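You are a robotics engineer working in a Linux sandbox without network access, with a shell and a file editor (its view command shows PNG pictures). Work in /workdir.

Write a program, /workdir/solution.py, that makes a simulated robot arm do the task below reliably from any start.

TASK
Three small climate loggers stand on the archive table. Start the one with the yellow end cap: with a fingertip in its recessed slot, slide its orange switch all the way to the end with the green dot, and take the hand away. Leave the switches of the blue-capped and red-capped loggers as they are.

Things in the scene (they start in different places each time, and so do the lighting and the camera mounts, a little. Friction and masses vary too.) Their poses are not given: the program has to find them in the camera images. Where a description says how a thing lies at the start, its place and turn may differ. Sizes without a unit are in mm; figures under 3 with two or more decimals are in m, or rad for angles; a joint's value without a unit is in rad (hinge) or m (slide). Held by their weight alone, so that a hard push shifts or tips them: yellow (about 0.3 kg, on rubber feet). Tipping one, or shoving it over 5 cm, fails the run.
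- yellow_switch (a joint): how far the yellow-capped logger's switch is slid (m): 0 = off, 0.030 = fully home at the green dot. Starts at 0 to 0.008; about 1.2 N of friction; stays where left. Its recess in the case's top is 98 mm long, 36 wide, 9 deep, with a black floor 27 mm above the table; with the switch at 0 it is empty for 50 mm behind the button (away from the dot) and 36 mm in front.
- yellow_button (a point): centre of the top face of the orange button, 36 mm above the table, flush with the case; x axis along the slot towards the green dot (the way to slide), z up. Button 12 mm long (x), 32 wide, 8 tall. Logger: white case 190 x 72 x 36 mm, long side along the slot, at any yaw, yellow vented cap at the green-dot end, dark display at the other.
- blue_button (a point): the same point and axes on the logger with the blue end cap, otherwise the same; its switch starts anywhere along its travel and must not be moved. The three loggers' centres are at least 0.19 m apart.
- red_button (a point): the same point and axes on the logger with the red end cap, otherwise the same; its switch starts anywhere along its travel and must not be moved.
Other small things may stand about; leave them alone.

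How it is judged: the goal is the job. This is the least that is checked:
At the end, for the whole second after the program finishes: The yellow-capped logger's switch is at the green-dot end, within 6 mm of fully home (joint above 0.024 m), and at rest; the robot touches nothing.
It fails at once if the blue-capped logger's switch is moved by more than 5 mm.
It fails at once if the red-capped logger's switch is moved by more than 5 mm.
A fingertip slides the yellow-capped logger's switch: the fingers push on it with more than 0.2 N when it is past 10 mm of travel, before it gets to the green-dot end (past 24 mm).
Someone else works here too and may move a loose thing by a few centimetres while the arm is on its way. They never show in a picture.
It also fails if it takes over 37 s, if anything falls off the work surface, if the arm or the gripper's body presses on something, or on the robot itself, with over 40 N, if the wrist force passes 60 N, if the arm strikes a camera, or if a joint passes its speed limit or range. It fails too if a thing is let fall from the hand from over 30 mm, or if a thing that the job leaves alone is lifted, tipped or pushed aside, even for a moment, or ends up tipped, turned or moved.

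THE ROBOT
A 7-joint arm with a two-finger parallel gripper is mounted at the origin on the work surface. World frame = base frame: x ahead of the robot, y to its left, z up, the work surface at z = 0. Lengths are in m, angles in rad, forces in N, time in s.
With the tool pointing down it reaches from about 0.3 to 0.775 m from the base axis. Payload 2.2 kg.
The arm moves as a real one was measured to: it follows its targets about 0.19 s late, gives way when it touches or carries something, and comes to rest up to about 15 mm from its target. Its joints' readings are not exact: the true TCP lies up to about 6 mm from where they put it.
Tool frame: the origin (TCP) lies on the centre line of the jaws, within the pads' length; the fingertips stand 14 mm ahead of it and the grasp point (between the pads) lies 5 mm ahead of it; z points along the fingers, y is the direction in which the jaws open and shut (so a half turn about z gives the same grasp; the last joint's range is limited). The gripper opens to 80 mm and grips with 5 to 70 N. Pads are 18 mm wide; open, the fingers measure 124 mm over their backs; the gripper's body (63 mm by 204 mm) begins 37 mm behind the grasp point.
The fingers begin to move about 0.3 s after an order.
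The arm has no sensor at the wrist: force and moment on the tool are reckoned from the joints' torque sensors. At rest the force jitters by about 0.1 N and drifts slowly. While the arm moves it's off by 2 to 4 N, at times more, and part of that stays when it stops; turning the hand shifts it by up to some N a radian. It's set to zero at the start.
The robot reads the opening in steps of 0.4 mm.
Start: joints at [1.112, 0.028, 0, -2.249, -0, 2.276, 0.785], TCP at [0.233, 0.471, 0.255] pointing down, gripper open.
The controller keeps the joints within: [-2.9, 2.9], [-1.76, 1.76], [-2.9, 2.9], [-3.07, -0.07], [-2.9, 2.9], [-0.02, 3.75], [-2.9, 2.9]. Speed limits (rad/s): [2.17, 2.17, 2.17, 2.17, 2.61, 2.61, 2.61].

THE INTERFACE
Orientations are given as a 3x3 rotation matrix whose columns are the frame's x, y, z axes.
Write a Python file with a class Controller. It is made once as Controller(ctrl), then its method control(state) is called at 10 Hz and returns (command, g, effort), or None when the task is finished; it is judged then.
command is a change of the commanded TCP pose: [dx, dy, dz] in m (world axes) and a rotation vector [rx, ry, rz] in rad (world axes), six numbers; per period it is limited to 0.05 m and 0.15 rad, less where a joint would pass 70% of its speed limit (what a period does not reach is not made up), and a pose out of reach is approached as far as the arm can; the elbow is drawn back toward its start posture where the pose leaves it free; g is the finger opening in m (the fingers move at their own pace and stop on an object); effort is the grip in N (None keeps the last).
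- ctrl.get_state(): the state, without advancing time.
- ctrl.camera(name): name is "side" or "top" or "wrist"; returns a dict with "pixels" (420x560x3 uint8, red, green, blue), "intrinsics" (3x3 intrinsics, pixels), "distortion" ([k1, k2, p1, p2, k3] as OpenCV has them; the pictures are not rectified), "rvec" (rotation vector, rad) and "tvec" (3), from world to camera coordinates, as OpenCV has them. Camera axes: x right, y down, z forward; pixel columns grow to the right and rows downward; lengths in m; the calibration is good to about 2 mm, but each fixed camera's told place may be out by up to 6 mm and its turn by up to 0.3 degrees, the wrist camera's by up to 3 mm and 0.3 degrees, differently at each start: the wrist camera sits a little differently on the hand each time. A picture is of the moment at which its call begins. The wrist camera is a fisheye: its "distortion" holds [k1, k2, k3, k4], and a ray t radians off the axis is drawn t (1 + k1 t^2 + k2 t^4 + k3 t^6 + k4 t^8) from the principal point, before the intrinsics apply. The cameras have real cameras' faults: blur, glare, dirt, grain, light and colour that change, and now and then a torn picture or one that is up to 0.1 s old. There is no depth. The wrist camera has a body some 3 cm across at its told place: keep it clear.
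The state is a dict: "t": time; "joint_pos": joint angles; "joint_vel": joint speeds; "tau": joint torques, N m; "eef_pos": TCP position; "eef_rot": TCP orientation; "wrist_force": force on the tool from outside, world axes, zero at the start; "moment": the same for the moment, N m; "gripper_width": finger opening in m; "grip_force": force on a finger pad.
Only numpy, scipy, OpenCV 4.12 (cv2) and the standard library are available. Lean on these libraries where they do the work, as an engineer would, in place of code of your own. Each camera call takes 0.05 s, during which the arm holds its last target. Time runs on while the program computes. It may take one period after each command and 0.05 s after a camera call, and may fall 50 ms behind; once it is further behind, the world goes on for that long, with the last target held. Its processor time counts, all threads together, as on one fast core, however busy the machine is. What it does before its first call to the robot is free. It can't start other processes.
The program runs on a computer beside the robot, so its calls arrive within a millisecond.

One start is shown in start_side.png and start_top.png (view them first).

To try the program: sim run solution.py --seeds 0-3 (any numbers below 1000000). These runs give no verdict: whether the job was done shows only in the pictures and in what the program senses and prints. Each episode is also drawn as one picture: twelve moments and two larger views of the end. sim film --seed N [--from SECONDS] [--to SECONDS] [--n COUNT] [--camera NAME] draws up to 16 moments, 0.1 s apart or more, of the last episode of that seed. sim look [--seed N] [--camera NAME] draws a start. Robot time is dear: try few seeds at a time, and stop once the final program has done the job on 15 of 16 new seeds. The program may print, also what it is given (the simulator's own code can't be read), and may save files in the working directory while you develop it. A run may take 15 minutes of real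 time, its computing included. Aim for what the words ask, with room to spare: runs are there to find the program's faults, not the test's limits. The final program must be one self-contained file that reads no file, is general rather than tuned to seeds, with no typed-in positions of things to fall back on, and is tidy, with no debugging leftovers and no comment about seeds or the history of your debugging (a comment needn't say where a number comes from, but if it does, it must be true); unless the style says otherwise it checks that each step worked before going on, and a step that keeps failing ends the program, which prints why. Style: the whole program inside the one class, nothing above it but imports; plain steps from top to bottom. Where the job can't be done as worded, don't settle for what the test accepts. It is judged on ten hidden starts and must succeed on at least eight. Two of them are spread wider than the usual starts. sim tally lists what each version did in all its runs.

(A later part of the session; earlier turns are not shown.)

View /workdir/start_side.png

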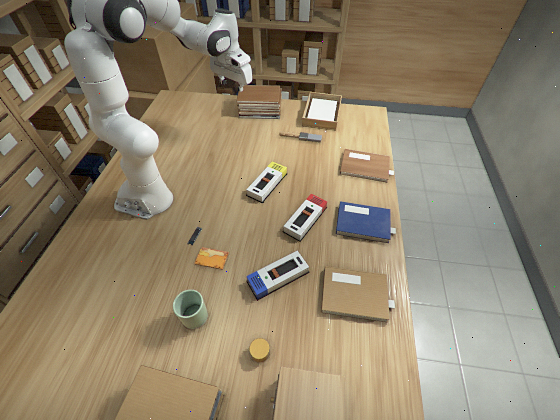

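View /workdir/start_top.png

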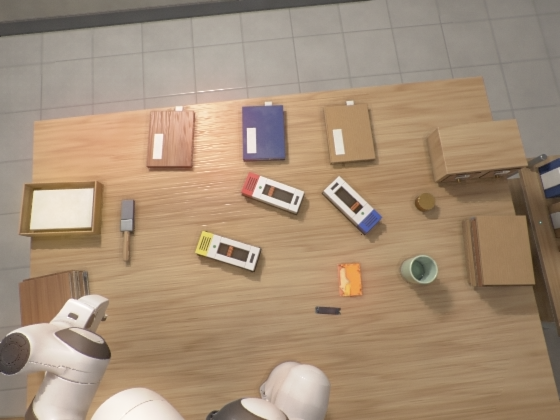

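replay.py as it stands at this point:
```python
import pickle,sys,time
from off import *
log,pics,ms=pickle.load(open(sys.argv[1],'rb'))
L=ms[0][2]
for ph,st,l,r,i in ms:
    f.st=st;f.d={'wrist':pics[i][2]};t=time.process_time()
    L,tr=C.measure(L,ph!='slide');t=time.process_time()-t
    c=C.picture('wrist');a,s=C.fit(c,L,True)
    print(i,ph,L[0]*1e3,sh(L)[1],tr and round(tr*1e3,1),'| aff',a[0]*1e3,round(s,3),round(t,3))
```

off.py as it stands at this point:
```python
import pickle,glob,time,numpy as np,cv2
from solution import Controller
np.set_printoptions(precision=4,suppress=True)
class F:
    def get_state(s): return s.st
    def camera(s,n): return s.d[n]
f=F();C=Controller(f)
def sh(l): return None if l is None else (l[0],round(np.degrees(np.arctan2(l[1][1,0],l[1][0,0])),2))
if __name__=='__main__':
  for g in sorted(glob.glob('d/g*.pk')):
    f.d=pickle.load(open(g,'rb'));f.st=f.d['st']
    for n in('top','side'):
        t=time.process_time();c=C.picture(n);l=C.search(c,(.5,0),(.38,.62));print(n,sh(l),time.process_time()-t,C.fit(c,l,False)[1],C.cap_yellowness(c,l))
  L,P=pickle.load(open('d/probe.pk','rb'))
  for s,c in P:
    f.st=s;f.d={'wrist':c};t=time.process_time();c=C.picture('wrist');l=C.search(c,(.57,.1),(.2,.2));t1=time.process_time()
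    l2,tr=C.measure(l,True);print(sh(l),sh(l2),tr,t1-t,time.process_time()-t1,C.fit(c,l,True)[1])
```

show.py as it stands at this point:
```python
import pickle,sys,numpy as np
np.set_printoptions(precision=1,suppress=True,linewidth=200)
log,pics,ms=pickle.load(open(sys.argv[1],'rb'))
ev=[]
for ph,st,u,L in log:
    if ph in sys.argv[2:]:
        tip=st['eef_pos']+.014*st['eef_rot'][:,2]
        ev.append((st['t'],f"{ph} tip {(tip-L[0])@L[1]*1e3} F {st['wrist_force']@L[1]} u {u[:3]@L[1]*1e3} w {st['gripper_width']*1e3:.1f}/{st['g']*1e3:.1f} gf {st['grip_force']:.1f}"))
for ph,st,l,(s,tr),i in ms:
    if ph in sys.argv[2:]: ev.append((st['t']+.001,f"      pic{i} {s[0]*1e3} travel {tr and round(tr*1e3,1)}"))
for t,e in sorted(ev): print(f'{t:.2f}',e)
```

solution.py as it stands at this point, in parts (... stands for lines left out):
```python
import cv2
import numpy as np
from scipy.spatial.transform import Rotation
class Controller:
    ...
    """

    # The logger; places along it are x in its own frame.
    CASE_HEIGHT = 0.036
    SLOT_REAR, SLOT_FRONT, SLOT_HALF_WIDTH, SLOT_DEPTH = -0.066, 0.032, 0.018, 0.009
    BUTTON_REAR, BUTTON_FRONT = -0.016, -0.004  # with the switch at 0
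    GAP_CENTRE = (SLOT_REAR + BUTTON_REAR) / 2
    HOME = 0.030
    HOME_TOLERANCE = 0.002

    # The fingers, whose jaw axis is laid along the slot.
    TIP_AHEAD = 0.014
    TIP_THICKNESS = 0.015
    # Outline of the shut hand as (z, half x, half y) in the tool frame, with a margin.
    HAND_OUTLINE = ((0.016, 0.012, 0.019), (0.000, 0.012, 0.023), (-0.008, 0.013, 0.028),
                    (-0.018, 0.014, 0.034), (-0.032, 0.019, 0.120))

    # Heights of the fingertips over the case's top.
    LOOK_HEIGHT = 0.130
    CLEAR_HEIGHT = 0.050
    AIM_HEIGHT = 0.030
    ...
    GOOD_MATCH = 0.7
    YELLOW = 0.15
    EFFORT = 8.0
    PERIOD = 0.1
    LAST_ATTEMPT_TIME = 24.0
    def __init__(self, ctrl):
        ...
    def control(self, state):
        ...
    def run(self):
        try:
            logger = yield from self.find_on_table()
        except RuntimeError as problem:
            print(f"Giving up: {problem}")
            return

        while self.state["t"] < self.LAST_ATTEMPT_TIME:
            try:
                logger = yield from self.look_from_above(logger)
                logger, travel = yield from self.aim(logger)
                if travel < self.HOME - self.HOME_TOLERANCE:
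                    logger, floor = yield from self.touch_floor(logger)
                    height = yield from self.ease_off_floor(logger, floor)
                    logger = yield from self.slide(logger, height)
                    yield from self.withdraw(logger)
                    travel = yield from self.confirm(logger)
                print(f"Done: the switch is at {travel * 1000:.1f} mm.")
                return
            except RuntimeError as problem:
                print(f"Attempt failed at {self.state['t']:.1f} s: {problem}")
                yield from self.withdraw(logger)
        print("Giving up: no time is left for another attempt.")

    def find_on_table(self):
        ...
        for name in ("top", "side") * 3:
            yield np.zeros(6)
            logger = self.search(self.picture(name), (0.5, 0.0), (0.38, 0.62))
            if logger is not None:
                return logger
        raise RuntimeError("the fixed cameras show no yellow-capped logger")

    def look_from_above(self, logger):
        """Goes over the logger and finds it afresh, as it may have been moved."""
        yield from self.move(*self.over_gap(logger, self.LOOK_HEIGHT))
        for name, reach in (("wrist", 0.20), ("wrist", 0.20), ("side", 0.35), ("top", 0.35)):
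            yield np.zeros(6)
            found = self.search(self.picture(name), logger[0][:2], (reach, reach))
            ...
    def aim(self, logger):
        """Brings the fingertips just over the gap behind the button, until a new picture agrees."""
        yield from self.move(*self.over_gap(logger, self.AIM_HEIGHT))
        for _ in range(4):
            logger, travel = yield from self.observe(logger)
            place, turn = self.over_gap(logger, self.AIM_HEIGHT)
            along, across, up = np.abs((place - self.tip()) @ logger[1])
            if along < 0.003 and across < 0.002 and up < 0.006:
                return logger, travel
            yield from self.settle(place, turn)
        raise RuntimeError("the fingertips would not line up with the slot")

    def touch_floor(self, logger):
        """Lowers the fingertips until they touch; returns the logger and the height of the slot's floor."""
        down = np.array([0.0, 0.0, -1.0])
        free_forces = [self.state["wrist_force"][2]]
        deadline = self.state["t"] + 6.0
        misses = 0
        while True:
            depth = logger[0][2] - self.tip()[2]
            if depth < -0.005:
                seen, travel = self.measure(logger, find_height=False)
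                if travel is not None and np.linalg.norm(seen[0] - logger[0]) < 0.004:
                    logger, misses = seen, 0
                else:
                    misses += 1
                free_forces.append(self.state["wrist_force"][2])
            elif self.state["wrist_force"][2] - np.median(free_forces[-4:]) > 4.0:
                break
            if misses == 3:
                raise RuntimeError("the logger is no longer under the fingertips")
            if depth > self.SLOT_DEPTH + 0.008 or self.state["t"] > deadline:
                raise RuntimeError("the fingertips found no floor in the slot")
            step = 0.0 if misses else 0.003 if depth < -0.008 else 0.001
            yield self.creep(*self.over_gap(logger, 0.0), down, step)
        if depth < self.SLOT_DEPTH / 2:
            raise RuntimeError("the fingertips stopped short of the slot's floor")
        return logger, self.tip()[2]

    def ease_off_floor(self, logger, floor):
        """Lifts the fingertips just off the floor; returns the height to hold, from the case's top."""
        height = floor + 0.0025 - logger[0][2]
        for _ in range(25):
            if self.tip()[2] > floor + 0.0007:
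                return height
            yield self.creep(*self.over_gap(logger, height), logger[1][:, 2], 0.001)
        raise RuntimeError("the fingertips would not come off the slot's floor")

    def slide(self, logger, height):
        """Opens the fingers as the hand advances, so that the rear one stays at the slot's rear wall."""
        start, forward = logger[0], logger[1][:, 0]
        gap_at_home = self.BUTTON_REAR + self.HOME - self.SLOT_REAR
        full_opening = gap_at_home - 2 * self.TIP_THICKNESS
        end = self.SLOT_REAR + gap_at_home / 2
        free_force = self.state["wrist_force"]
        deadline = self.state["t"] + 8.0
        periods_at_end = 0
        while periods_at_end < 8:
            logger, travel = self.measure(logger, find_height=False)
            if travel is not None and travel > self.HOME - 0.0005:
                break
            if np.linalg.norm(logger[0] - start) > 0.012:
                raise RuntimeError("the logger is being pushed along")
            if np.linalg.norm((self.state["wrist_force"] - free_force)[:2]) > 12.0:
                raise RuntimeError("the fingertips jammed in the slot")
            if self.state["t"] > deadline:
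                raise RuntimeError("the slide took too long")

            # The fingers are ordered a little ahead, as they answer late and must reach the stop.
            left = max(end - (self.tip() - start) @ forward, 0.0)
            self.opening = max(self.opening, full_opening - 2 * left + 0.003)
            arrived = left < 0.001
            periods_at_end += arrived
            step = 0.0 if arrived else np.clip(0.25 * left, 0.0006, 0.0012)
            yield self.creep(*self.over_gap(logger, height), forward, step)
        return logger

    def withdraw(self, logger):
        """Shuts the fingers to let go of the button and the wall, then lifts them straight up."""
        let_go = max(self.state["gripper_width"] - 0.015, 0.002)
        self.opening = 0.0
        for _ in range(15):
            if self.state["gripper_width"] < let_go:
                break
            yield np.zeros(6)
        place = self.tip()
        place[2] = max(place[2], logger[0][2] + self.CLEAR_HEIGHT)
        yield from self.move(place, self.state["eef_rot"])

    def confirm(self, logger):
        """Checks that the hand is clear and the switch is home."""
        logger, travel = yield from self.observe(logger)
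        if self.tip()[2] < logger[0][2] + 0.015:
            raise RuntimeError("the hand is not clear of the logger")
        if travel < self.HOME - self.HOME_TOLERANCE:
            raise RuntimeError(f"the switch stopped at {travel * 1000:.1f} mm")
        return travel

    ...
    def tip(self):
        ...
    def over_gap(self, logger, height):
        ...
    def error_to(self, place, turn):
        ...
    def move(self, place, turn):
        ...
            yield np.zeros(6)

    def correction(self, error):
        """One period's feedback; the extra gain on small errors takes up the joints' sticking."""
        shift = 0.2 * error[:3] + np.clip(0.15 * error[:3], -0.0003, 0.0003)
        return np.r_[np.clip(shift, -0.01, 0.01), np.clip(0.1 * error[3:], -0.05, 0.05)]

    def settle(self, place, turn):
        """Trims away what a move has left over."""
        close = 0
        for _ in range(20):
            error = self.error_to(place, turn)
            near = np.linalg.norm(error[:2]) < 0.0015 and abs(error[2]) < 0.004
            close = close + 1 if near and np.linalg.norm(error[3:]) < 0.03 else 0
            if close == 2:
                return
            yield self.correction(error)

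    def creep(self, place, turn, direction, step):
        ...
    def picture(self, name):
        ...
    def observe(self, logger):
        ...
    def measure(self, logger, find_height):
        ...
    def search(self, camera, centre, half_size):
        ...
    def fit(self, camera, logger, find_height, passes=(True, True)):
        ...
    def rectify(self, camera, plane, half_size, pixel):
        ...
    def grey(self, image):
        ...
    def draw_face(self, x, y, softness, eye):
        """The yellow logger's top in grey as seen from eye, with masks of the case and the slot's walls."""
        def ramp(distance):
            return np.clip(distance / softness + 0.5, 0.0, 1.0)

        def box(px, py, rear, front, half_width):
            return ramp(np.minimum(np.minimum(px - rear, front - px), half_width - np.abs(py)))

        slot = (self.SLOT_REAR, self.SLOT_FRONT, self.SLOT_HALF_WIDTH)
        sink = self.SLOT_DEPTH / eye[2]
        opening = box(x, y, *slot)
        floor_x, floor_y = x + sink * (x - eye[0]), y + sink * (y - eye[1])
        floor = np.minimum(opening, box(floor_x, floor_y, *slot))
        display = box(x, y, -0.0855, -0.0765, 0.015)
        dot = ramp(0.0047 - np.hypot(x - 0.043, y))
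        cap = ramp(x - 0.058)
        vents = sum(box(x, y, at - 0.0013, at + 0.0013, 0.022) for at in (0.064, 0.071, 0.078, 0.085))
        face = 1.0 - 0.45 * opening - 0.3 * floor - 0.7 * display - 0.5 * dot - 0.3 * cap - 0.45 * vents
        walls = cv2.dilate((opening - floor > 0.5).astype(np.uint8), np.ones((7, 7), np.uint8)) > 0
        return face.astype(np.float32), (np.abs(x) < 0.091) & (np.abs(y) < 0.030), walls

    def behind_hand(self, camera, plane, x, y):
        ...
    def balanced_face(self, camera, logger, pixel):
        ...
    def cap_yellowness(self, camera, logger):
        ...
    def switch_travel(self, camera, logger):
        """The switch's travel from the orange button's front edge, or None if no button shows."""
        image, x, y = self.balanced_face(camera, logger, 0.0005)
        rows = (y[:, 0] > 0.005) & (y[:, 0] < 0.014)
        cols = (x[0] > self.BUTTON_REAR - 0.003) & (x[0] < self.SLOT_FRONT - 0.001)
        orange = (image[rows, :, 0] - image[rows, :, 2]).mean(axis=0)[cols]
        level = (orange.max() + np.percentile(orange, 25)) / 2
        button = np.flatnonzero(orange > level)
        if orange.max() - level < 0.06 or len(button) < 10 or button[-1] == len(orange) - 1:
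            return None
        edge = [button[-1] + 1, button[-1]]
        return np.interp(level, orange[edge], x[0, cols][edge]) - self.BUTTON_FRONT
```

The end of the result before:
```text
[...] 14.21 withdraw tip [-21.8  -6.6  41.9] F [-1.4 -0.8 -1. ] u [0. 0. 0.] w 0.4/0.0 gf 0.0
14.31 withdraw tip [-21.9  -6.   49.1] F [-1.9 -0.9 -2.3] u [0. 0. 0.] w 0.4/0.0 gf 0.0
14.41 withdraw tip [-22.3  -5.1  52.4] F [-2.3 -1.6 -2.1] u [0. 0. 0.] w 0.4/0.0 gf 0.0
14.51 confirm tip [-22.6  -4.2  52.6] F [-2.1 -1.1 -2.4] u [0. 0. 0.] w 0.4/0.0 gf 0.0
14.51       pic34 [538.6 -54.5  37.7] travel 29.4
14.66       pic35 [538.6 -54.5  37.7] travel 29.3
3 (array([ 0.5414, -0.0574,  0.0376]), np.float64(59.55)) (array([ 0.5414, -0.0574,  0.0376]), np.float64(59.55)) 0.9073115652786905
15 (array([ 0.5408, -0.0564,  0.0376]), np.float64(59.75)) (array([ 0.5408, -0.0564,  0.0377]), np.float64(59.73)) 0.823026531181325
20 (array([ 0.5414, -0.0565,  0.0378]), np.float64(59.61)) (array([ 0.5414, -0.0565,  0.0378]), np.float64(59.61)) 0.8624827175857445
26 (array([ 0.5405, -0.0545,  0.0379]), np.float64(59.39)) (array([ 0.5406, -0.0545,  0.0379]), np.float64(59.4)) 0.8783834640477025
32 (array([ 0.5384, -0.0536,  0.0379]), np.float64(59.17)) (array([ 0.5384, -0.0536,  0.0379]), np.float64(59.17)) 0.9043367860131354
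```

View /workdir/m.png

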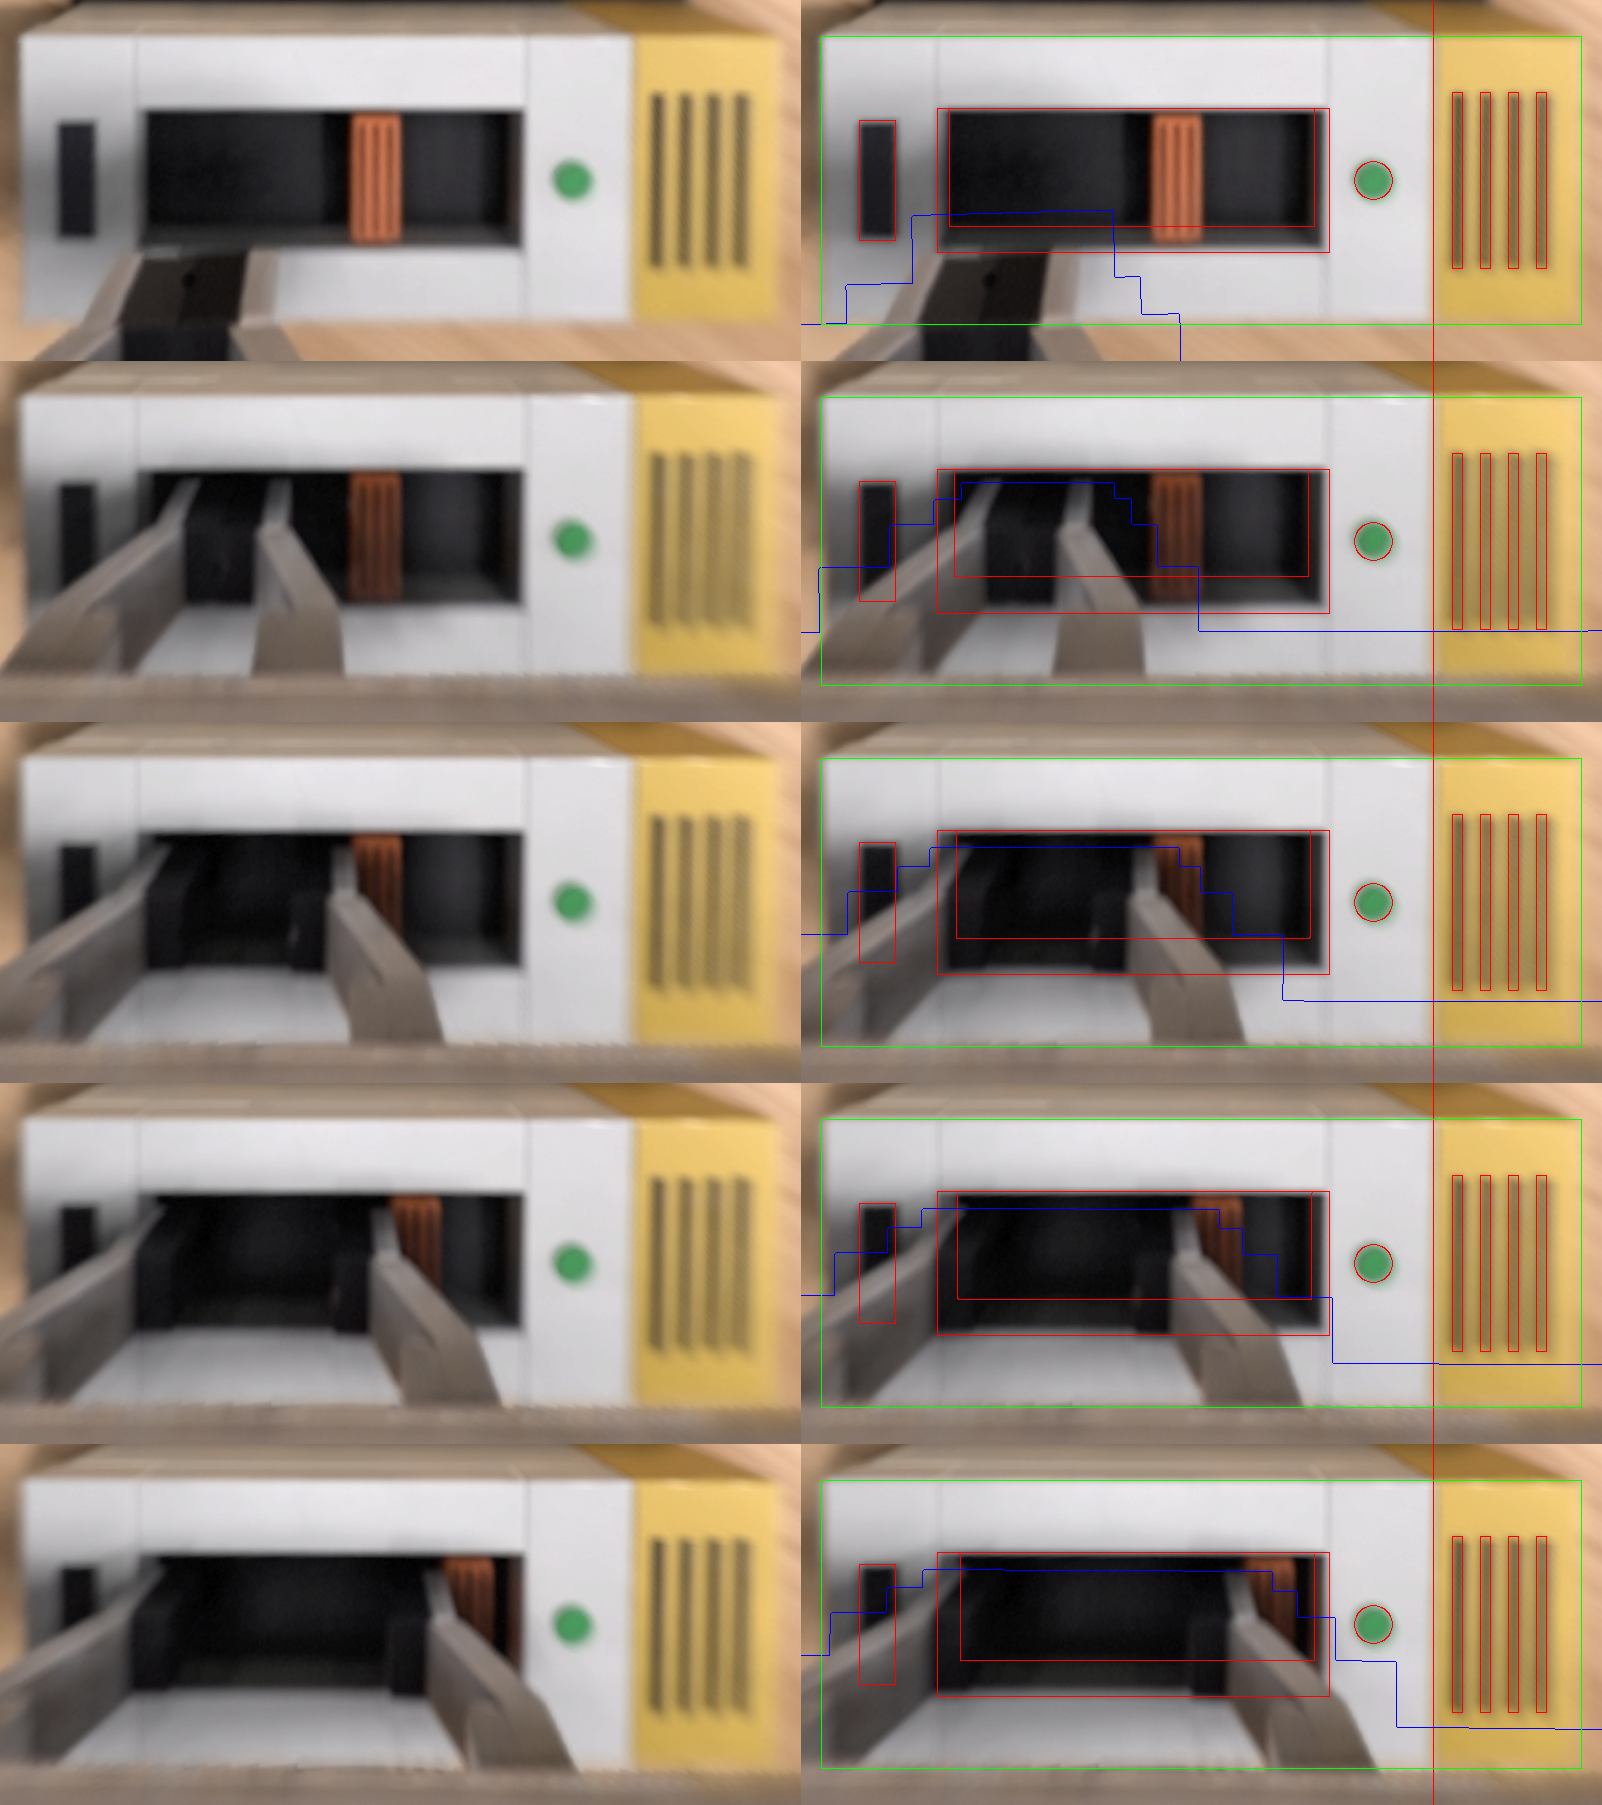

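```bash
cd /workdir; python3 - <<'E'
import glob,pickle
for f in sorted(glob.glob('d/r*.pk')):
    log,_,_=pickle.load(open(f,'rb'))
    print([round(s['grip_force'],2) for p,s,u,L in log if p=='touch_floor'][-6:], max(s['grip_force'] for p,s,u,L in log if p in('aim','look_from_above')))
s=open('solution.py').read()
def rep(a,b):
    global s
    assert s.count(a)==1,a
    s=s.replace(a,b)
rep("TIP_THICKNESS = 0.015","TIP_THICKNESS = 0.014")
rep('''            elif self.state["wrist_force"][2] - np.median(free_forces[-4:]) > 4.0:
                break
''','''            if self.state["grip_force"] > 1.0 or self.state["wrist_force"][2] - np.median(free_forces[-4:]) > 6.0:
                break
''')
rep("logger = yield from self.slide(logger, height)","logger = yield from self.slide(logger, height)")
a=s.index("    def ease_off_floor");b=s.index("    def withdraw")
s=s[:a]+'''    def ease_off_floor(self, logger, floor):
        """Lifts the fingertips just off the floor; returns the height to hold, from the case's top."""
        height = floor + 0.002 - logger[0][2]
        place, turn = self.over_gap(logger, height)
        for _ in range(25):
            if self.tip()[2] > floor + 0.0003 and self.state["grip_force"] < 0.2:
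                break
            yield self.creep(place, turn, logger[1][:, 2], 0.001)
        else:
            raise RuntimeError("the fingertips would not come off the slot's floor")
        yield from self.settle(place, turn, height_tolerance=0.001)
        if self.tip()[2] > floor + 0.005:
            raise RuntimeError("the fingertips rose too far to catch the button")
        return height

    def slide(self, logger, height):
        """Opens the fingers to the switch's stop, advancing so that the rear one stays at the rear wall."""
        start, forward = logger[0], logger[1][:, 0]
        place, turn = self.over_gap(logger, height)
        gap_at_home = self.BUTTON_REAR + self.HOME - self.SLOT_REAR
        full_opening = gap_at_home - 2 * self.TIP_THICKNESS
        end = self.SLOT_REAR + gap_at_home / 2
        free_force = self.state["wrist_force"]
        deadline = self.state["t"] + 6.0
        while True:
            logger, _ = self.measure(logger, find_height=False)
            width = self.state["gripper_width"]
            stalled = self.state["grip_force"] > 0.6 * self.EFFORT
            if width > full_opening + 0.003 or (stalled and width > full_opening - 0.003):
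                return logger
            if np.linalg.norm(logger[0] - start) > 0.012:
                raise RuntimeError("the logger is being pushed along")
            if np.linalg.norm((self.state["wrist_force"] - free_force)[:2]) > 12.0:
                raise RuntimeError("the fingertips jammed in the slot")
            if self.state["t"] > deadline:
                raise RuntimeError("the fingers did not open as far as the switch's stop")

            # The fingers are ordered a little ahead, as they answer late and must reach the stop.
            left = max(end - (self.tip() - start) @ forward, 0.0)
            self.opening = max(self.opening, full_opening - 2 * left + 0.006)
            step = 0.0 if left < 0.001 else np.clip(0.25 * left, 0.0006, 0.0012)
            yield self.creep(place, turn, forward, step)

'''+s[b:]
rep("def settle(self, place, turn):","def settle(self, place, turn, height_tolerance):")
rep("abs(error[2]) < 0.004","abs(error[2]) < height_tolerance")
rep("yield from self.settle(place, turn)\n","yield from self.settle(place, turn, height_tolerance=0.004)\n")
rep('''        level = (orange.max() + np.percentile(orange, 25)) / 2
        button = np.flatnonzero(orange > level)
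        if orange.max() - level < 0.06 or len(button) < 10 or button[-1] == len(orange) - 1:
''','''        level = (orange.max() + np.percentile(orange, 25)) / 2
        # Only the stretch about the button counts, as the slot's front wall may mirror it.
        middle = np.convolve(orange, np.ones(24), "same").argmax()
        button = np.flatnonzero(orange[:middle + 16] > level)
        if orange.max() - level < 0.06 or len(button) < 10 or orange[button[-1]:].min() > level:
''')
open('solution.py','w').write(s)
E
python3 replay.py d/r1799214031332370438.pk | tail -5
cat solution.py wrap.txt > dev.py; sim run dev.py --seeds 2,5,6,7 | tee out
```

```text
[0.0, 0.0, 0.0, 0.0, 0.0, 0.0] 0.0
[0.0, 0.0, 0.0, 0.0, 0.0, 0.0] 0.0
[0.0, 0.0, 0.0, 0.0, 0.0, 0.0] 0.0
[0.0, 1.21, 1.58, 1.75, 1.67, 1.81] 0.0
[0.0, 0.0, 0.0, 0.0, 1.78, 2.57] 0.0
[1.68, 1.92, 2.11, 2.28, 2.44, 2.76] 0.0
31 slide [538.9135 -53.0318  37.7141] 59.29 24.6 | aff [538.9677 -53.2932  37.9152] 0.898 0.047
32 slide [538.392  -53.3603  37.7141] 59.25 27.4 | aff [538.4296 -53.5913  37.9061] 0.905 0.029
33 slide [537.9793 -53.5899  37.7141] 59.24 29.4 | aff [538.0107 -53.8256  37.9055] 0.91 0.026
34 confirm [538.6295 -54.51    37.6797] 59.23 29.4 | aff [538.6302 -54.5102  37.6789] 0.942 0.042
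35 confirm [538.6453 -54.4634  37.6869] 59.21 29.3 | aff [538.6447 -54.4633  37.6874] 0.944 0.042
seed 2: ran (17.57 s, 0.82 s of it while the program computed)
  peaks (forces smoothed over 0.04 s; joint_speed as a share of its limit): {'wrist_N': 5.09, 'joint_speed': 0.28}
  printed:
    0.1 find_on_table [491.8 259.5  36. ] yaw -116.3 tip [ -74.1 -326.1  204.3]
    3.1 look_from_above [488.4 252.8  37.5] yaw -115.1 tip [-41.6  -0.4 127.5]
    6.3 aim [486.5 254.4  36.6] yaw -115.0 travel 4.0 tip [-40.9   0.3  28.7]
    9.5 touch_floor [486.2 255.   36.6] yaw -115.0 tip [-41.   -0.1  -8.9]
    12.0 ease_off_floor  tip [-41.7   0.5  -7.6]
    14.3 slide [484.7 253.3  36.6] yaw -115.4 w 51.9 shift [ 2.2 -0.6  0. ] max 2.8 lost 0/16 tip [-28.   -0.1  -6.7]
    16.0 withdraw  tip [-31.6   3.1  50.8]
    16.2 confirm  tip [-30.5   2.4  49.9]
    Done: the switch is at 28.3 mm.
    /workdir/d/r1799214117408069818.pk
seed 5: ran (33.36 s, 0.86 s of it while the program computed)
  peaks (forces smoothed over 0.04 s; joint_speed as a share of its limit): {'wrist_N': 9.84, 'joint_speed': 0.38}
  printed:
    0.1 find_on_table [ 411.6 -275.4   36. ] yaw -47.3 tip [-670.1  373.6  204.3]
    3.7 look_from_above [ 419.1 -282.3   37.7] yaw -46.0 tip [-56.4  -0.1 128.1]
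    5.3 aim [ 418.8 -280.5   36.6] yaw -46.0 travel 5.8 tip [-39.   -0.8  30.7]
    8.5 touch_floor [ 418.8 -279.7   36.6] yaw -46.0 tip [-40.8   0.   -9.1]
    10.9 ease_off_floor  tip [-41.    0.1  -7.5]
    14.4 slide [ 421.9 -281.6   36.6] yaw -46.4 w 51.9 shift [3.5 0.9 0. ] max 3.8 lost 0/24 tip [-28.6  -0.8  -7.5]
    16.1 withdraw  tip [-18.6   2.2  44.4]
    Attempt failed at 16.3 s: the switch stopped at 27.8 mm
    17.0 withdraw  tip [-19.6   1.8  48.2]
    18.3 look_from_above [ 422.1 -285.3   37.2] yaw -46.3 tip [-44.2   3.  132.5]
    21.1 aim [ 422.3 -282.6   36.4] yaw -46.4 travel 27.3 tip [-39.8   0.6  28. ]
    23.9 touch_floor [ 422.2 -281.9   36.4] yaw -46.3 tip [-40.9  -0.1  -8.9]
    26.3 ease_off_floor  tip [-41.1   0.1  -6.9]
    29.4 slide [ 423.  -282.7   36.4] yaw -46.4 w 51.9 shift [1.1 0.  0. ] max 4.7 lost 0/46 tip [-28.9   0.1  -7.8]
    31.2 withdraw  tip [-17.5   2.1  44.8]
    Attempt failed at 31.3 s: the switch stopped at 27.9 mm
    32.1 withdraw  tip [-18.5   1.9  48.1]
    Giving up: no time is left for another attempt.
    /workdir/d/r1799214136950494386.pk
seed 6: ran (22.96 s, 0.81 s of it while the program computed)
  peaks (forces smoothed over 0.04 s; joint_speed as a share of its limit): {'wrist_N': 8.31, 'joint_speed': 0.4}
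  printed:
    0.1 find_on_table [ 556.1 -176.    36. ] yaw -21.5 tip [-538.2  482.7  204.3]
    3.7 look_from_above [ 562.3 -180.7   40.9] yaw -20.3 tip [-50.6   2.8 123.1]
    5.3 aim [ 562.1 -178.7   39.8] yaw -20.4 travel 4.8 tip [-43.3  -1.4  32.6]
    8.8 touch_floor [ 562.  -177.8   39.8] yaw -20.3 tip [-41.    0.  -12.1]
    11.5 ease_off_floor  tip [-41.4  -0.   -9.8]
    14.9 slide [ 565.3 -178.3   39.8] yaw -20.5 w 51.9 shift [3.2 0.7 0. ] max 3.5 lost 0/24 tip [-28.6  -0.8 -10.1]
    16.7 withdraw  tip [-17.2   0.5  44.7]
    Attempt failed at 16.8 s: the switch stopped at 27.3 mm
    17.6 withdraw  tip [-18.3   0.5  47.7]
    18.9 look_from_above [ 566.3 -182.    40.6] yaw -20.4 tip [-43.2   3.5 132.3]
    21.6 aim [ 566.  -179.3   39.8] yaw -20.5 travel 28.1 tip [-39.6   0.6  28. ]
    Done: the switch is at 28.1 mm.
    /workdir/d/r1799214125419251589.pk
seed 7: ran (32.68 s, 0.83 s of it while the program computed)
  peaks (forces smoothed over 0.04 s; joint_speed as a share of its limit): {'wrist_N': 7.1, 'joint_speed': 0.35}
  printed:
    0.1 find_on_table [ 488.4 -299.4   36. ] yaw -103.1 tip [-691.5 -424.4  204.3]
    3.8 look_from_above [ 490.1 -306.1   40.2] yaw -102.1 tip [-46.8  -4.6 123.2]
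    6.1 aim [ 490.7 -304.3   39.1] yaw -102.2 travel 1.4 tip [-40.8  -0.1  31.7]
    9.2 touch_floor [ 490.9 -303.3   39.1] yaw -102.1 tip [-41.    0.  -11.3]
    11.7 ease_off_floor  tip [-41.1  -0.5  -9.6]
    14.4 slide [ 490.6 -304.8   39.1] yaw -102.9 w 51.9 shift [1.5 0.  0. ] max 3.0 lost 0/19 tip [-27.   -1.2  -7.8]
    16.2 withdraw  tip [-23.9  12.7  44.4]
    Attempt failed at 16.3 s: the switch stopped at 27.6 mm
    17.1 withdraw  tip [-24.3  11.9  47.6]
    18.4 look_from_above [ 490.8 -308.7   39.5] yaw -102.8 tip [-42.8  -1.4 132.5]
    21.1 aim [ 491.4 -306.4   38.8] yaw -102.8 travel 27.1 tip [-41.2   1.8  27.8]
    24.1 touch_floor [ 491.4 -305.7   38.8] yaw -102.8 tip [-41.3  -1.3 -11.1]
    25.9 ease_off_floor  tip [-40.7   0.6 -10.1]
    28.7 slide [ 491.1 -305.8   38.8] yaw -102.9 w 51.9 shift [ 0.2 -0.3  0. ] max 3.5 lost 0/39 tip [-27.1   0.1  -8.1]
    30.5 withdraw  tip [-23.8   8.5  48. ]
    Attempt failed at 30.6 s: the switch stopped at 27.6 mm
    31.4 withdraw  tip [-24.1   7.3  47.4]
    Giving up: no time is left for another attempt.
    /workdir/d/r1799214137676467971.pk
seed 2 drawn, picture: /workdir/pics/film_14_2.png
seed 5 drawn, picture: /workdir/pics/film_14_5.png
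seed 6 drawn, picture: /workdir/pics/film_14_6.png
seed 7 drawn, picture: /workdir/pics/film_14_7.png
4 run
```

```bash
cd /workdir; cat > prof.py <<'E'
import pickle,sys,numpy as np,cv2
from off import *
rows=[]
for fn in sys.argv[1:]:
    log,pics,ms=pickle.load(open(fn,'rb'))
    for phs in (['confirm'],):
        m=[m for m in ms if m[0] in phs and m[4]<len(pics)][0]
        ph,st,c=pics[m[4]];C.state=st;L=m[3][0]
        im,x,y=C.rectify(c,L,(.1,.04),.000125)
        im=np.clip(im[...,::-1]/np.percentile(im,95)*230,0,255).astype('u1')
        for u in (14,26,32,58): cv2.line(im,(800+8*u,0),(800+8*u,200),(255,0,0))
        b,x,y=C.balanced_face(c,L,.0005);r=(y[:,0]>.005)&(y[:,0]<.014)
        for k,col in enumerate([(0,0,255),(0,255,0),(255,0,0)]):
            cv2.polylines(im,[np.int32(np.c_[800+8000*x[0],635-b[r,:,k].mean(0)*160])],False,col)
        print(fn,m[3][1],(c['eye']-L[0])@L[1])
        rows.append(im[:,750:1550])
while len(rows)%2: rows.append(rows[0]*0)
cv2.imwrite('m.png',np.vstack([np.hstack(rows[i:i+2]) for i in range(0,len(rows),2)]))
E
python3 prof.py $(grep -o '/workdir/d/r.*pk' out); python3 show.py d/r1799214137676467971.pk slide withdraw | sed -n 28,62p
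```

View /workdir/m.png

```text
/workdir/d/r1799214117408069818.pk 0.02826377722574669 [-0.0489  0.0745  0.144 ]
/workdir/d/r1799214136950494386.pk 0.027901236441662907 [-0.0406  0.0768  0.1372]
/workdir/d/r1799214125419251589.pk 0.0280473347335444 [-0.0394  0.0759  0.1371]
/workdir/d/r1799214137676467971.pk 0.027595143635940934 [-0.0464  0.0838  0.1386]
13.68       pic30 [ 488.7 -304.6   39.1] travel 15.0
13.83 slide tip [-30.1  -3.1  -8.1] F [ 2.   1.5 -1.1] u [ 1.1  0.9 -0.4] w 41.4/49.9 gf 1.0
13.83       pic31 [ 488.5 -304.8   39.1] travel 17.6
13.98 slide tip [-28.8  -2.9  -7.8] F [ 1.9  1.2 -1.7] u [ 0.7  0.9 -0.5] w 43.3/52.3 gf 1.0
13.98       pic32 [ 488.6 -305.2   39.1] travel 19.4
14.13 slide tip [-27.6  -2.4  -7.8] F [ 2.4  0.7 -1.6] u [ 0.6  0.8 -0.5] w 46.1/54.8 gf 1.0
14.13       pic33 [ 489.1 -305.1   39.1] travel 22.3
14.28 slide tip [-26.4  -1.7  -7.8] F [ 2.8 -0.5 -0.3] u [-0.   0.6 -0.5] w 49.1/57.2 gf 1.1
14.28       pic34 [ 489.8 -304.9   39.1] travel 25.1
14.43 withdraw tip [-27.   -1.2  -7.8] F [ 3.1 -0.5 -0. ] u [0. 0. 0.] w 51.9/0.0 gf 5.8
14.43       pic35 [ 490.6 -304.8   39.1] travel 26.9
14.58 withdraw tip [-26.9  -0.7  -7.8] F [ 3.5 -0.7 -0.4] u [0. 0. 0.] w 51.9/0.0 gf 8.0
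14.68 withdraw tip [-26.9  -0.5  -7.8] F [ 3.5 -0.8 -0.6] u [0. 0. 0.] w 51.9/0.0 gf 8.0
14.78 withdraw tip [-26.9  -0.4  -7.8] F [ 3.7 -0.8 -0.6] u [0. 0. 0.] w 51.9/0.0 gf 8.0
14.88 withdraw tip [-26.9  -0.2  -7.7] F [ 4.   0.5 -0.5] u [0. 0. 0.] w 49.9/0.0 gf 0.0
14.98 withdraw tip [-26.9   1.1  -7. ] F [ 4.   0.9 -0.8] u [0. 0. 0.] w 41.4/0.0 gf 0.0
15.08 withdraw tip [-26.9   2.   -6.4] F [ 3.5  0.7 -0.4] u [0.  0.  2.1] w 31.3/0.0 gf 0.0
15.18 withdraw tip [-26.9   2.3  -6.3] F [ 3.7  0.7 -0.8] u [0.  0.  6.1] w 21.7/0.0 gf 0.0
15.28 withdraw tip [-26.8   2.6  -6.1] F [ 3.6  0.6 -0.7] u [0.  0.  9.2] w 11.6/0.0 gf 0.0
15.38 withdraw tip [-26.4   3.5  -5.5] F [ 4.   0.5 -0.6] u [ 0.   0.  10.8] w 2.3/0.0 gf 0.0
15.48 withdraw tip [-25.8   5.6  -3.4] F [ 3.8  0.2 -0.8] u [ 0.   0.  10.8] w 0.4/0.0 gf 0.0
15.58 withdraw tip [-25.3   7.3   1.7] F [ 3.5 -0.4 -0.6] u [0.  0.  9.2] w 0.4/0.0 gf 0.0
15.68 withdraw tip [-25.    8.9  10.8] F [ 3.6 -0.  -0.3] u [0.  0.  6.1] w 0.4/0.0 gf 0.0
15.78 withdraw tip [-24.6  10.4  22.1] F [ 2.2 -0.2  0. ] u [0.  0.  2.1] w 0.4/0.0 gf 0.0
15.88 withdraw tip [-24.3  11.7  32.9] F [ 1.5 -1.   0.6] u [0. 0. 0.] w 0.4/0.0 gf 0.0
15.98 withdraw tip [-24.1  12.6  40.7] F [2.4 0.3 1.1] u [0. 0. 0.] w 0.4/0.0 gf 0.0
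16.08 withdraw tip [-23.9  12.9  44.3] F [ 3.2 -0.2  0.9] u [0. 0. 0.] w 0.4/0.0 gf 0.0
16.33 withdraw tip [-24.1  11.7  43.8] F [ 2.6 -0.1  0.1] u [0.  0.  0.9] w 0.4/0.0 gf 0.0
16.48 withdraw tip [-24.3  11.5  43.6] F [2.6 0.2 0.3] u [0.  0.  2.2] w 0.4/0.0 gf 0.0
16.58 withdraw tip [-24.3  11.5  43.5] F [2.7 0.  0.3] u [0.  0.  2.2] w 0.4/0.0 gf 0.0
16.68 withdraw tip [-24.3  11.5  43.6] F [2.6 0.2 0.1] u [0.  0.  0.9] w 0.4/0.0 gf 0.0
16.78 withdraw tip [-24.3  11.5  44.2] F [2.6 0.4 0. ] u [0. 0. 0.] w 0.4/0.0 gf 0.0
16.88 withdraw tip [-24.2  11.6  45.6] F [ 2.7  0.7 -0.3] u [0. 0. 0.] w 0.4/0.0 gf 0.0
16.98 withdraw tip [-24.2  11.8  46.9] F [ 3.3  0.5 -0.2] u [0. 0. 0.] w 0.4/0.0 gf 0.0
25.88 slide tip [-40.7   0.6 -10.1] F [ 2.8  0.5 -0.4] u [ 1.2 -0.2  0.3] w 0.4/28.6 gf 0.0
```

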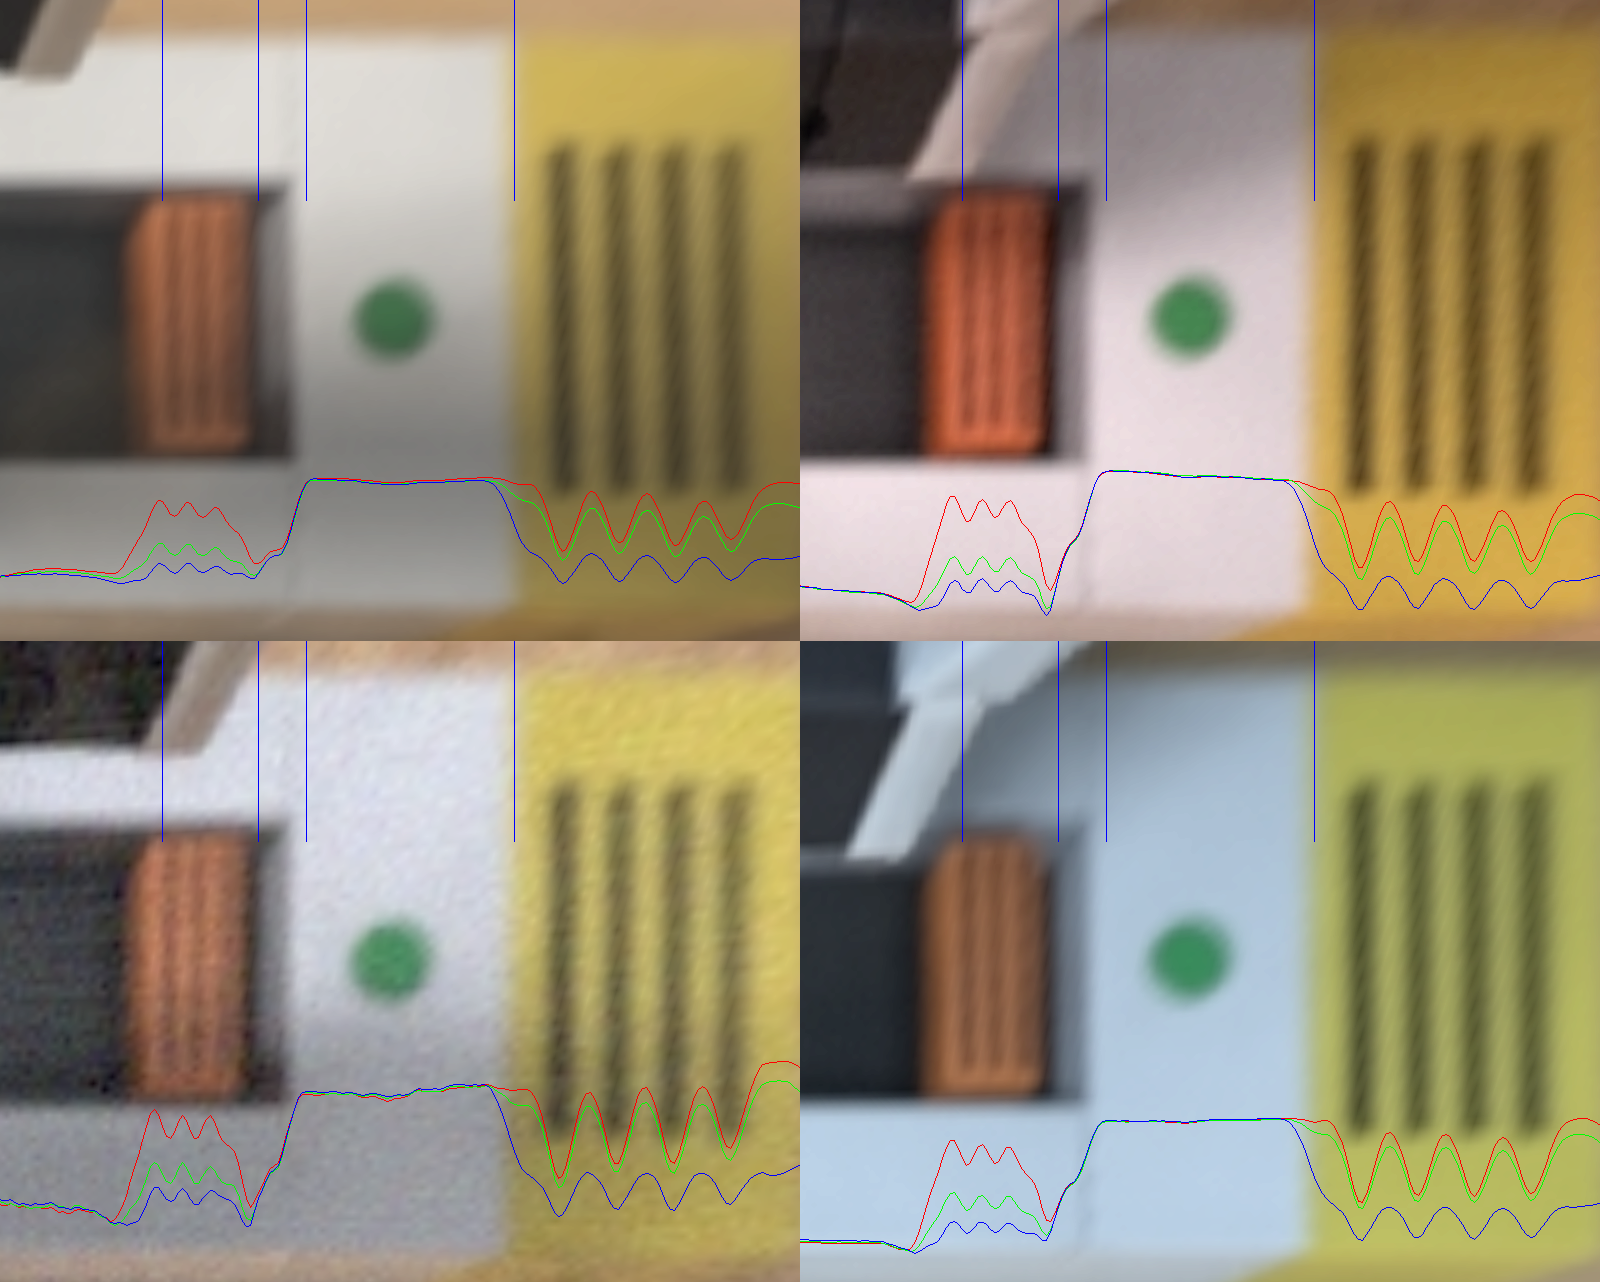

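```bash
cd /workdir; python3 - <<'E'
s=open('solution.py').read()
def rep(a,b):
    global s
    assert s.count(a)==1,a
    s=s.replace(a,b)
a=s.index("        slot = (self.SLOT_REAR");b=s.index("        face = 1.0")
s=s[:a]+'''        def at_height(z):
            return x - z / eye[2] * (x - eye[0]), y - z / eye[2] * (y - eye[1])

        slot = (self.SLOT_REAR, self.SLOT_FRONT, self.SLOT_HALF_WIDTH)
        opening = box(x, y, *slot)
        floor = np.minimum(opening, box(*at_height(-self.SLOT_DEPTH), *slot))
        mark_x, mark_y = at_height(self.MARK_HEIGHT)
        display = box(mark_x, mark_y, -0.0855, -0.0765, 0.015)
        dot = ramp(0.0047 - np.hypot(mark_x - 0.043, mark_y))
        cap = ramp(mark_x - 0.058)
        vents = sum(box(mark_x, mark_y, at - 0.0013, at + 0.0013, 0.022) for at in (0.064, 0.071, 0.078, 0.085))
'''+s[b:]
rep("    HOME = 0.030\n","    MARK_HEIGHT = 0.0008  # the display, dot and cap show as if this far over the top\n    HOME = 0.030\n")
open('solution.py','w').write(s)
E
cat > rz.py <<'E'
import pickle,sys
from off import *
D=[pickle.load(open(f,'rb')) for f in sorted(glob.glob('d/r*.pk')) if f not in('d/r1799213908405307192.pk','d/r1799213900504315312.pk','d/r1799213883052637016.pk')]
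for h in (0,.0005,.001,.0015,.002):
    C.MARK_HEIGHT=h;T=[];S=[];Z=[]
    for log,pics,ms in D:
        m=[m for m in ms if m[0]=='confirm' and m[4]<len(pics)][0]
        ph,st,c=pics[m[4]];C.state=st;L,s=C.fit(c,m[3][0],True);T.append(C.switch_travel(c,L)*1e3);S.append(s)
        m=[m for m in ms if m[0]=='aim'][0];ph,st,c=pics[m[4]];C.state=st;L,s=C.fit(c,m[3][0],True);S.append(s)
        st=[s for p,s,u,_ in log if p in('ease_off_floor','slide')][0];Z.append((L[0][2]-st['eef_pos'][2]+.014)*1e3)
    print(h,np.round(T,1),np.mean(S).round(4),np.round(Z,1))
E
python3 rz.py
```

```text
0 [30.  29.4 29.3 28.3 28.  27.9 27.6] 0.9035 [ 8.7 10.   6.5  9.  12.1  9.1 11.3]
0.0005 [30.1 29.4 29.5 28.6 28.3 28.1 27.8] 0.9061 [ 8.2  9.5  6.   8.5 11.6  8.6 10.8]
0.001 [30.1 29.6 29.8 28.8 28.5 28.4 28.1] 0.9018 [ 7.6  9.   5.5  8.  11.1  8.1 10.3]
0.0015 [30.2 29.7 30.1 29.1 28.8 28.6 28.4] 0.8333 [10.   8.5  5.   7.5 10.6  7.6  9.8]
0.002 [30.2 29.8 30.4 29.4 29.1 28.9 28.6] 0.8965 [ 6.7  8.   4.5  7.  10.1  7.1  9.3]
```

```bash
cd /workdir; python3 - <<'E'
s=open('solution.py').read()
def rep(a,b):
    global s
    assert s.count(a)==1,a
    s=s.replace(a,b)
a=s.index("        def at_height");b=s.index("        face = 1.0")
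s=s[:a]+'''        slot = (self.SLOT_REAR, self.SLOT_FRONT, self.SLOT_HALF_WIDTH)
        sink = self.SLOT_DEPTH / eye[2]
        opening = box(x, y, *slot)
        floor = np.minimum(opening, box(x + sink * (x - eye[0]), y + sink * (y - eye[1]), *slot))
        display = box(x, y, -0.0855, -0.0765, 0.015)
        dot = ramp(0.0047 - np.hypot(x - 0.043, y))
        cap = ramp(x - 0.058)
        vents = sum(box(x, y, at - 0.0013, at + 0.0013, 0.022) for at in (0.064, 0.071, 0.078, 0.085))
'''+s[b:]
rep("    MARK_HEIGHT = 0.0008  # the display, dot and cap show as if this far over the top\n","")
rep("    HOME_TOLERANCE = 0.002\n","    LOOKS_HOME = 0.026  # seen at a slant, the button's edge reads up to 3 mm short\n")
s=s.replace("self.HOME - self.HOME_TOLERANCE","self.LOOKS_HOME")
rep("Done: the switch is at {travel * 1000:.1f} mm.","Done: the switch is home (the camera reads {travel * 1000:.1f} mm).")
rep("(stalled and width > full_opening - 0.003)","(stalled and width > full_opening - 0.002)")
rep('''        place = self.tip()
        place[2] = max(place[2], logger[0][2] + self.CLEAR_HEIGHT)
        yield from self.move(place, self.state["eef_rot"])
''','''        place, turn = self.tip(), self.state["eef_rot"]
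        for _ in range(20):
            if self.tip()[2] > logger[0][2]:
                break
            yield self.creep(place, turn, logger[1][:, 2], 0.002)
        place[2] = max(place[2], logger[0][2] + self.CLEAR_HEIGHT)
        yield from self.move(place, turn)
''')
open('solution.py','w').write(s)
w=open('wrap.txt').read()
w=w.replace("M=[m for m in s.ms if m[0]=='slide']","M=[m for m in s.ms if m[0]=='slide' and m[1]['t']>=t0]").replace("            s.phase=n\n","            s.phase=n; t0=s.state['t']\n")
w=w.replace("s.pics[:70]","s.pics[:55]")
open('wrap.txt','w').write(w)
E
cat solution.py wrap.txt > dev.py; sim run dev.py --seeds 7-12 | tee out
```

```text
seed 7: ran (18.47 s, 0.57 s of it while the program computed)
  peaks (forces smoothed over 0.04 s; joint_speed as a share of its limit): {'wrist_N': 7.11, 'joint_speed': 0.35}
  printed:
    0.1 find_on_table [ 488.4 -299.4   36. ] yaw -103.1 tip [-691.5 -424.4  204.3]
    3.7 look_from_above [ 490.1 -306.1   40.2] yaw -102.1 tip [-46.8  -4.6 123.2]
    6.0 aim [ 490.7 -304.3   39.1] yaw -102.2 travel 1.4 tip [-40.8  -0.1  31.6]
    9.1 touch_floor [ 490.9 -303.3   39.1] yaw -102.1 tip [-41.    0.  -11.3]
    11.6 ease_off_floor  tip [-41.1  -0.5  -9.6]
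    14.3 slide [ 490.7 -304.8   39.1] yaw -102.9 w 51.9 shift [1.5 0.2 0. ] max 2.9 lost 0/19 tip [-27.   -1.3  -7.8]
    17.0 withdraw  tip [-27.1   2.9  57.8]
    17.1 confirm  tip [-27.5   1.5  56.7]
    Done: the switch is home (the camera reads 27.9 mm).
    /workdir/d/r1799214251373541811.pk
seed 8: ran (16.57 s, 0.88 s of it while the program computed)
  peaks (forces smoothed over 0.04 s; joint_speed as a share of its limit): {'wrist_N': 3.26, 'joint_speed': 0.18}
  printed:
    0.1 find_on_table [505.3 343.6  36. ] yaw 146.8 tip [297.8  43.4 204.3]
    3.0 look_from_above [509.8 341.5  36.6] yaw 147.9 tip [-36.3   5.7 127.8]
    4.7 aim [508.  342.6  36.3] yaw 147.7 travel 1.5 tip [-41.5   1.1  31.6]
    7.7 touch_floor [507.5 342.7  36.3] yaw 147.8 tip [-41.1   0.1  -8.3]
    10.3 ease_off_floor  tip [-41.1  -0.2  -7.6]
    12.7 slide [508.1 342.9  36.3] yaw 147.2 w 51.9 shift [-0.4 -0.5  0. ] max 0.8 lost 0/17 tip [-26.2   0.4  -6. ]
    15.1 withdraw  tip [-24.8  -0.3  56.5]
    15.2 confirm  tip [-24.2   1.   55.2]
    Done: the switch is home (the camera reads 29.7 mm).
    /workdir/d/r1799214249369230972.pk
seed 9: ran (16.87 s, 0.53 s of it while the program computed)
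  peaks (forces smoothed over 0.04 s; joint_speed as a share of its limit): {'wrist_N': 8.32, 'joint_speed': 0.5}
  printed:
    0.1 find_on_table [ 384.1 -356.1   36. ] yaw 128.2 tip [ 743.3 -392.2  204.3]
    3.9 look_from_above [ 377.6 -369.    37.7] yaw 129.6 tip [-33.6 -12.5 124.7]
    5.5 aim [ 377.8 -366.9   36.8] yaw 129.6 travel 7.5 tip [-38.5   0.8  33.4]
    8.7 touch_floor [ 378.3 -366.3   36.8] yaw 129.5 tip [-41.1  -0.1  -9. ]
    11.0 ease_off_floor  tip [-41.7   0.1  -7. ]
    13.1 slide [ 380.6 -367.1   36.8] yaw 129.3 w 51.9 shift [-2.1 -1.2  0. ] max 2.4 lost 0/15 tip [-23.9   0.8  -6.9]
    15.4 withdraw  tip [-25.    1.2  56.8]
    15.5 confirm  tip [-23.6   1.4  55.7]
    Done: the switch is home (the camera reads 29.6 mm).
    /workdir/d/r1799214249446373720.pk
seed 10: ran (17.8 s, 0.6 s of it while the program computed)
  peaks (forces smoothed over 0.04 s; joint_speed as a share of its limit): {'wrist_N': 7.49, 'joint_speed': 0.4}
  printed:
    0.1 find_on_table [ 437.6 -324.2   36. ] yaw -125.3 tip [-529.7 -627.   204.3]
    3.7 look_from_above [ 439.2 -330.6   37.6] yaw -123.9 tip [-44.1  -6.  125.7]
    6.0 aim [ 439.8 -328.7   37. ] yaw -124.0 travel 4.6 tip [-40.7   0.2  31.6]
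    8.9 touch_floor [ 440.2 -327.6   37. ] yaw -124.0 tip [-40.9   0.4  -9.3]
    11.2 ease_off_floor  tip [-41.    0.4  -7.8]
    13.9 slide [ 440.7 -326.1   37. ] yaw -124.0 w 51.9 shift [-1.5 -0.4  0. ] max 1.8 lost 4/19 tip [-24.9  -0.4  -6.8]
    16.3 withdraw  tip [-22.8   1.8  56.5]
    16.4 confirm  tip [-22.7   0.3  55.5]
    Done: the switch is home (the camera reads 28.4 mm).
    /workdir/d/r1799214251457020605.pk
seed 11: ran (16.62 s, 0.92 s of it while the program computed)
  peaks (forces smoothed over 0.04 s; joint_speed as a share of its limit): {'wrist_N': 5.53, 'joint_speed': 0.3}
  printed:
    0.1 find_on_table [469.5 180.4  36. ] yaw -144.2 tip [  22.8 -374.   204.3]
    3.8 look_from_above [478.9 177.3  36.3] yaw -142.6 tip [-27.9  -6.6 129.4]
    5.5 aim [477.9 178.4  35.7] yaw -142.4 travel 1.4 tip [-42.5   0.9  30. ]
    8.4 touch_floor [477.8 179.1  35.7] yaw -142.3 tip [-41.4   0.3  -8. ]
    10.8 ease_off_floor  tip [-41.4   0.2  -6.6]
    12.9 slide [475.6 177.9  35.7] yaw -142.4 w 51.9 shift [ 2.5 -0.4  0. ] max 3.4 lost 0/15 tip [-28.3  -0.   -5.5]
    15.1 withdraw  tip [-29.1   0.7  56.7]
    15.3 confirm  tip [-27.7   0.3  55.8]
    Done: the switch is home (the camera reads 29.3 mm).
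    /workdir/d/r1799214273338422109.pk
seed 12: ran (17.9 s, 0.65 s of it while the program computed)
  peaks (forces smoothed over 0.04 s; joint_speed as a share of its limit): {'wrist_N': 7.64, 'joint_speed': 0.31}
  printed:
    0.1 find_on_table [ 482.5 -215.7   36. ] yaw -96.2 tip [-655.1 -322.9  204.2]
    3.6 look_from_above [ 486.7 -226.8   40.6] yaw -94.9 tip [-51.8  -8.1 124. ]
    5.3 aim [ 486.3 -225.5   39.5] yaw -95.0 travel 0.6 tip [-41.1  -0.6  32. ]
    8.7 touch_floor [ 486.1 -224.5   39.5] yaw -95.0 tip [-40.9   0.1 -11.8]
    11.1 ease_off_floor  tip [-41.    0.3  -9.9]
    13.8 slide [ 486.5 -226.3   39.5] yaw -96.0 w 51.9 shift [1.7 0.6 0. ] max 3.0 lost 0/19 tip [-27.7  -1.3  -7.6]
    16.4 withdraw  tip [-27.6   2.3  57.7]
    16.6 confirm  tip [-27.9   0.9  56.7]
    Done: the switch is home (the camera reads 28.8 mm).
    /workdir/d/r1799214277423549000.pk
seed 7 drawn, picture: /workdir/pics/film_20_7.png
seed 8 drawn, picture: /workdir/pics/film_20_8.png
seed 9 drawn, picture: /workdir/pics/film_20_9.png
seed 10 drawn, picture: /workdir/pics/film_20_10.png
seed 11 drawn, picture: /workdir/pics/film_20_11.png
seed 12 drawn, picture: /workdir/pics/film_20_12.png
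6 run
```

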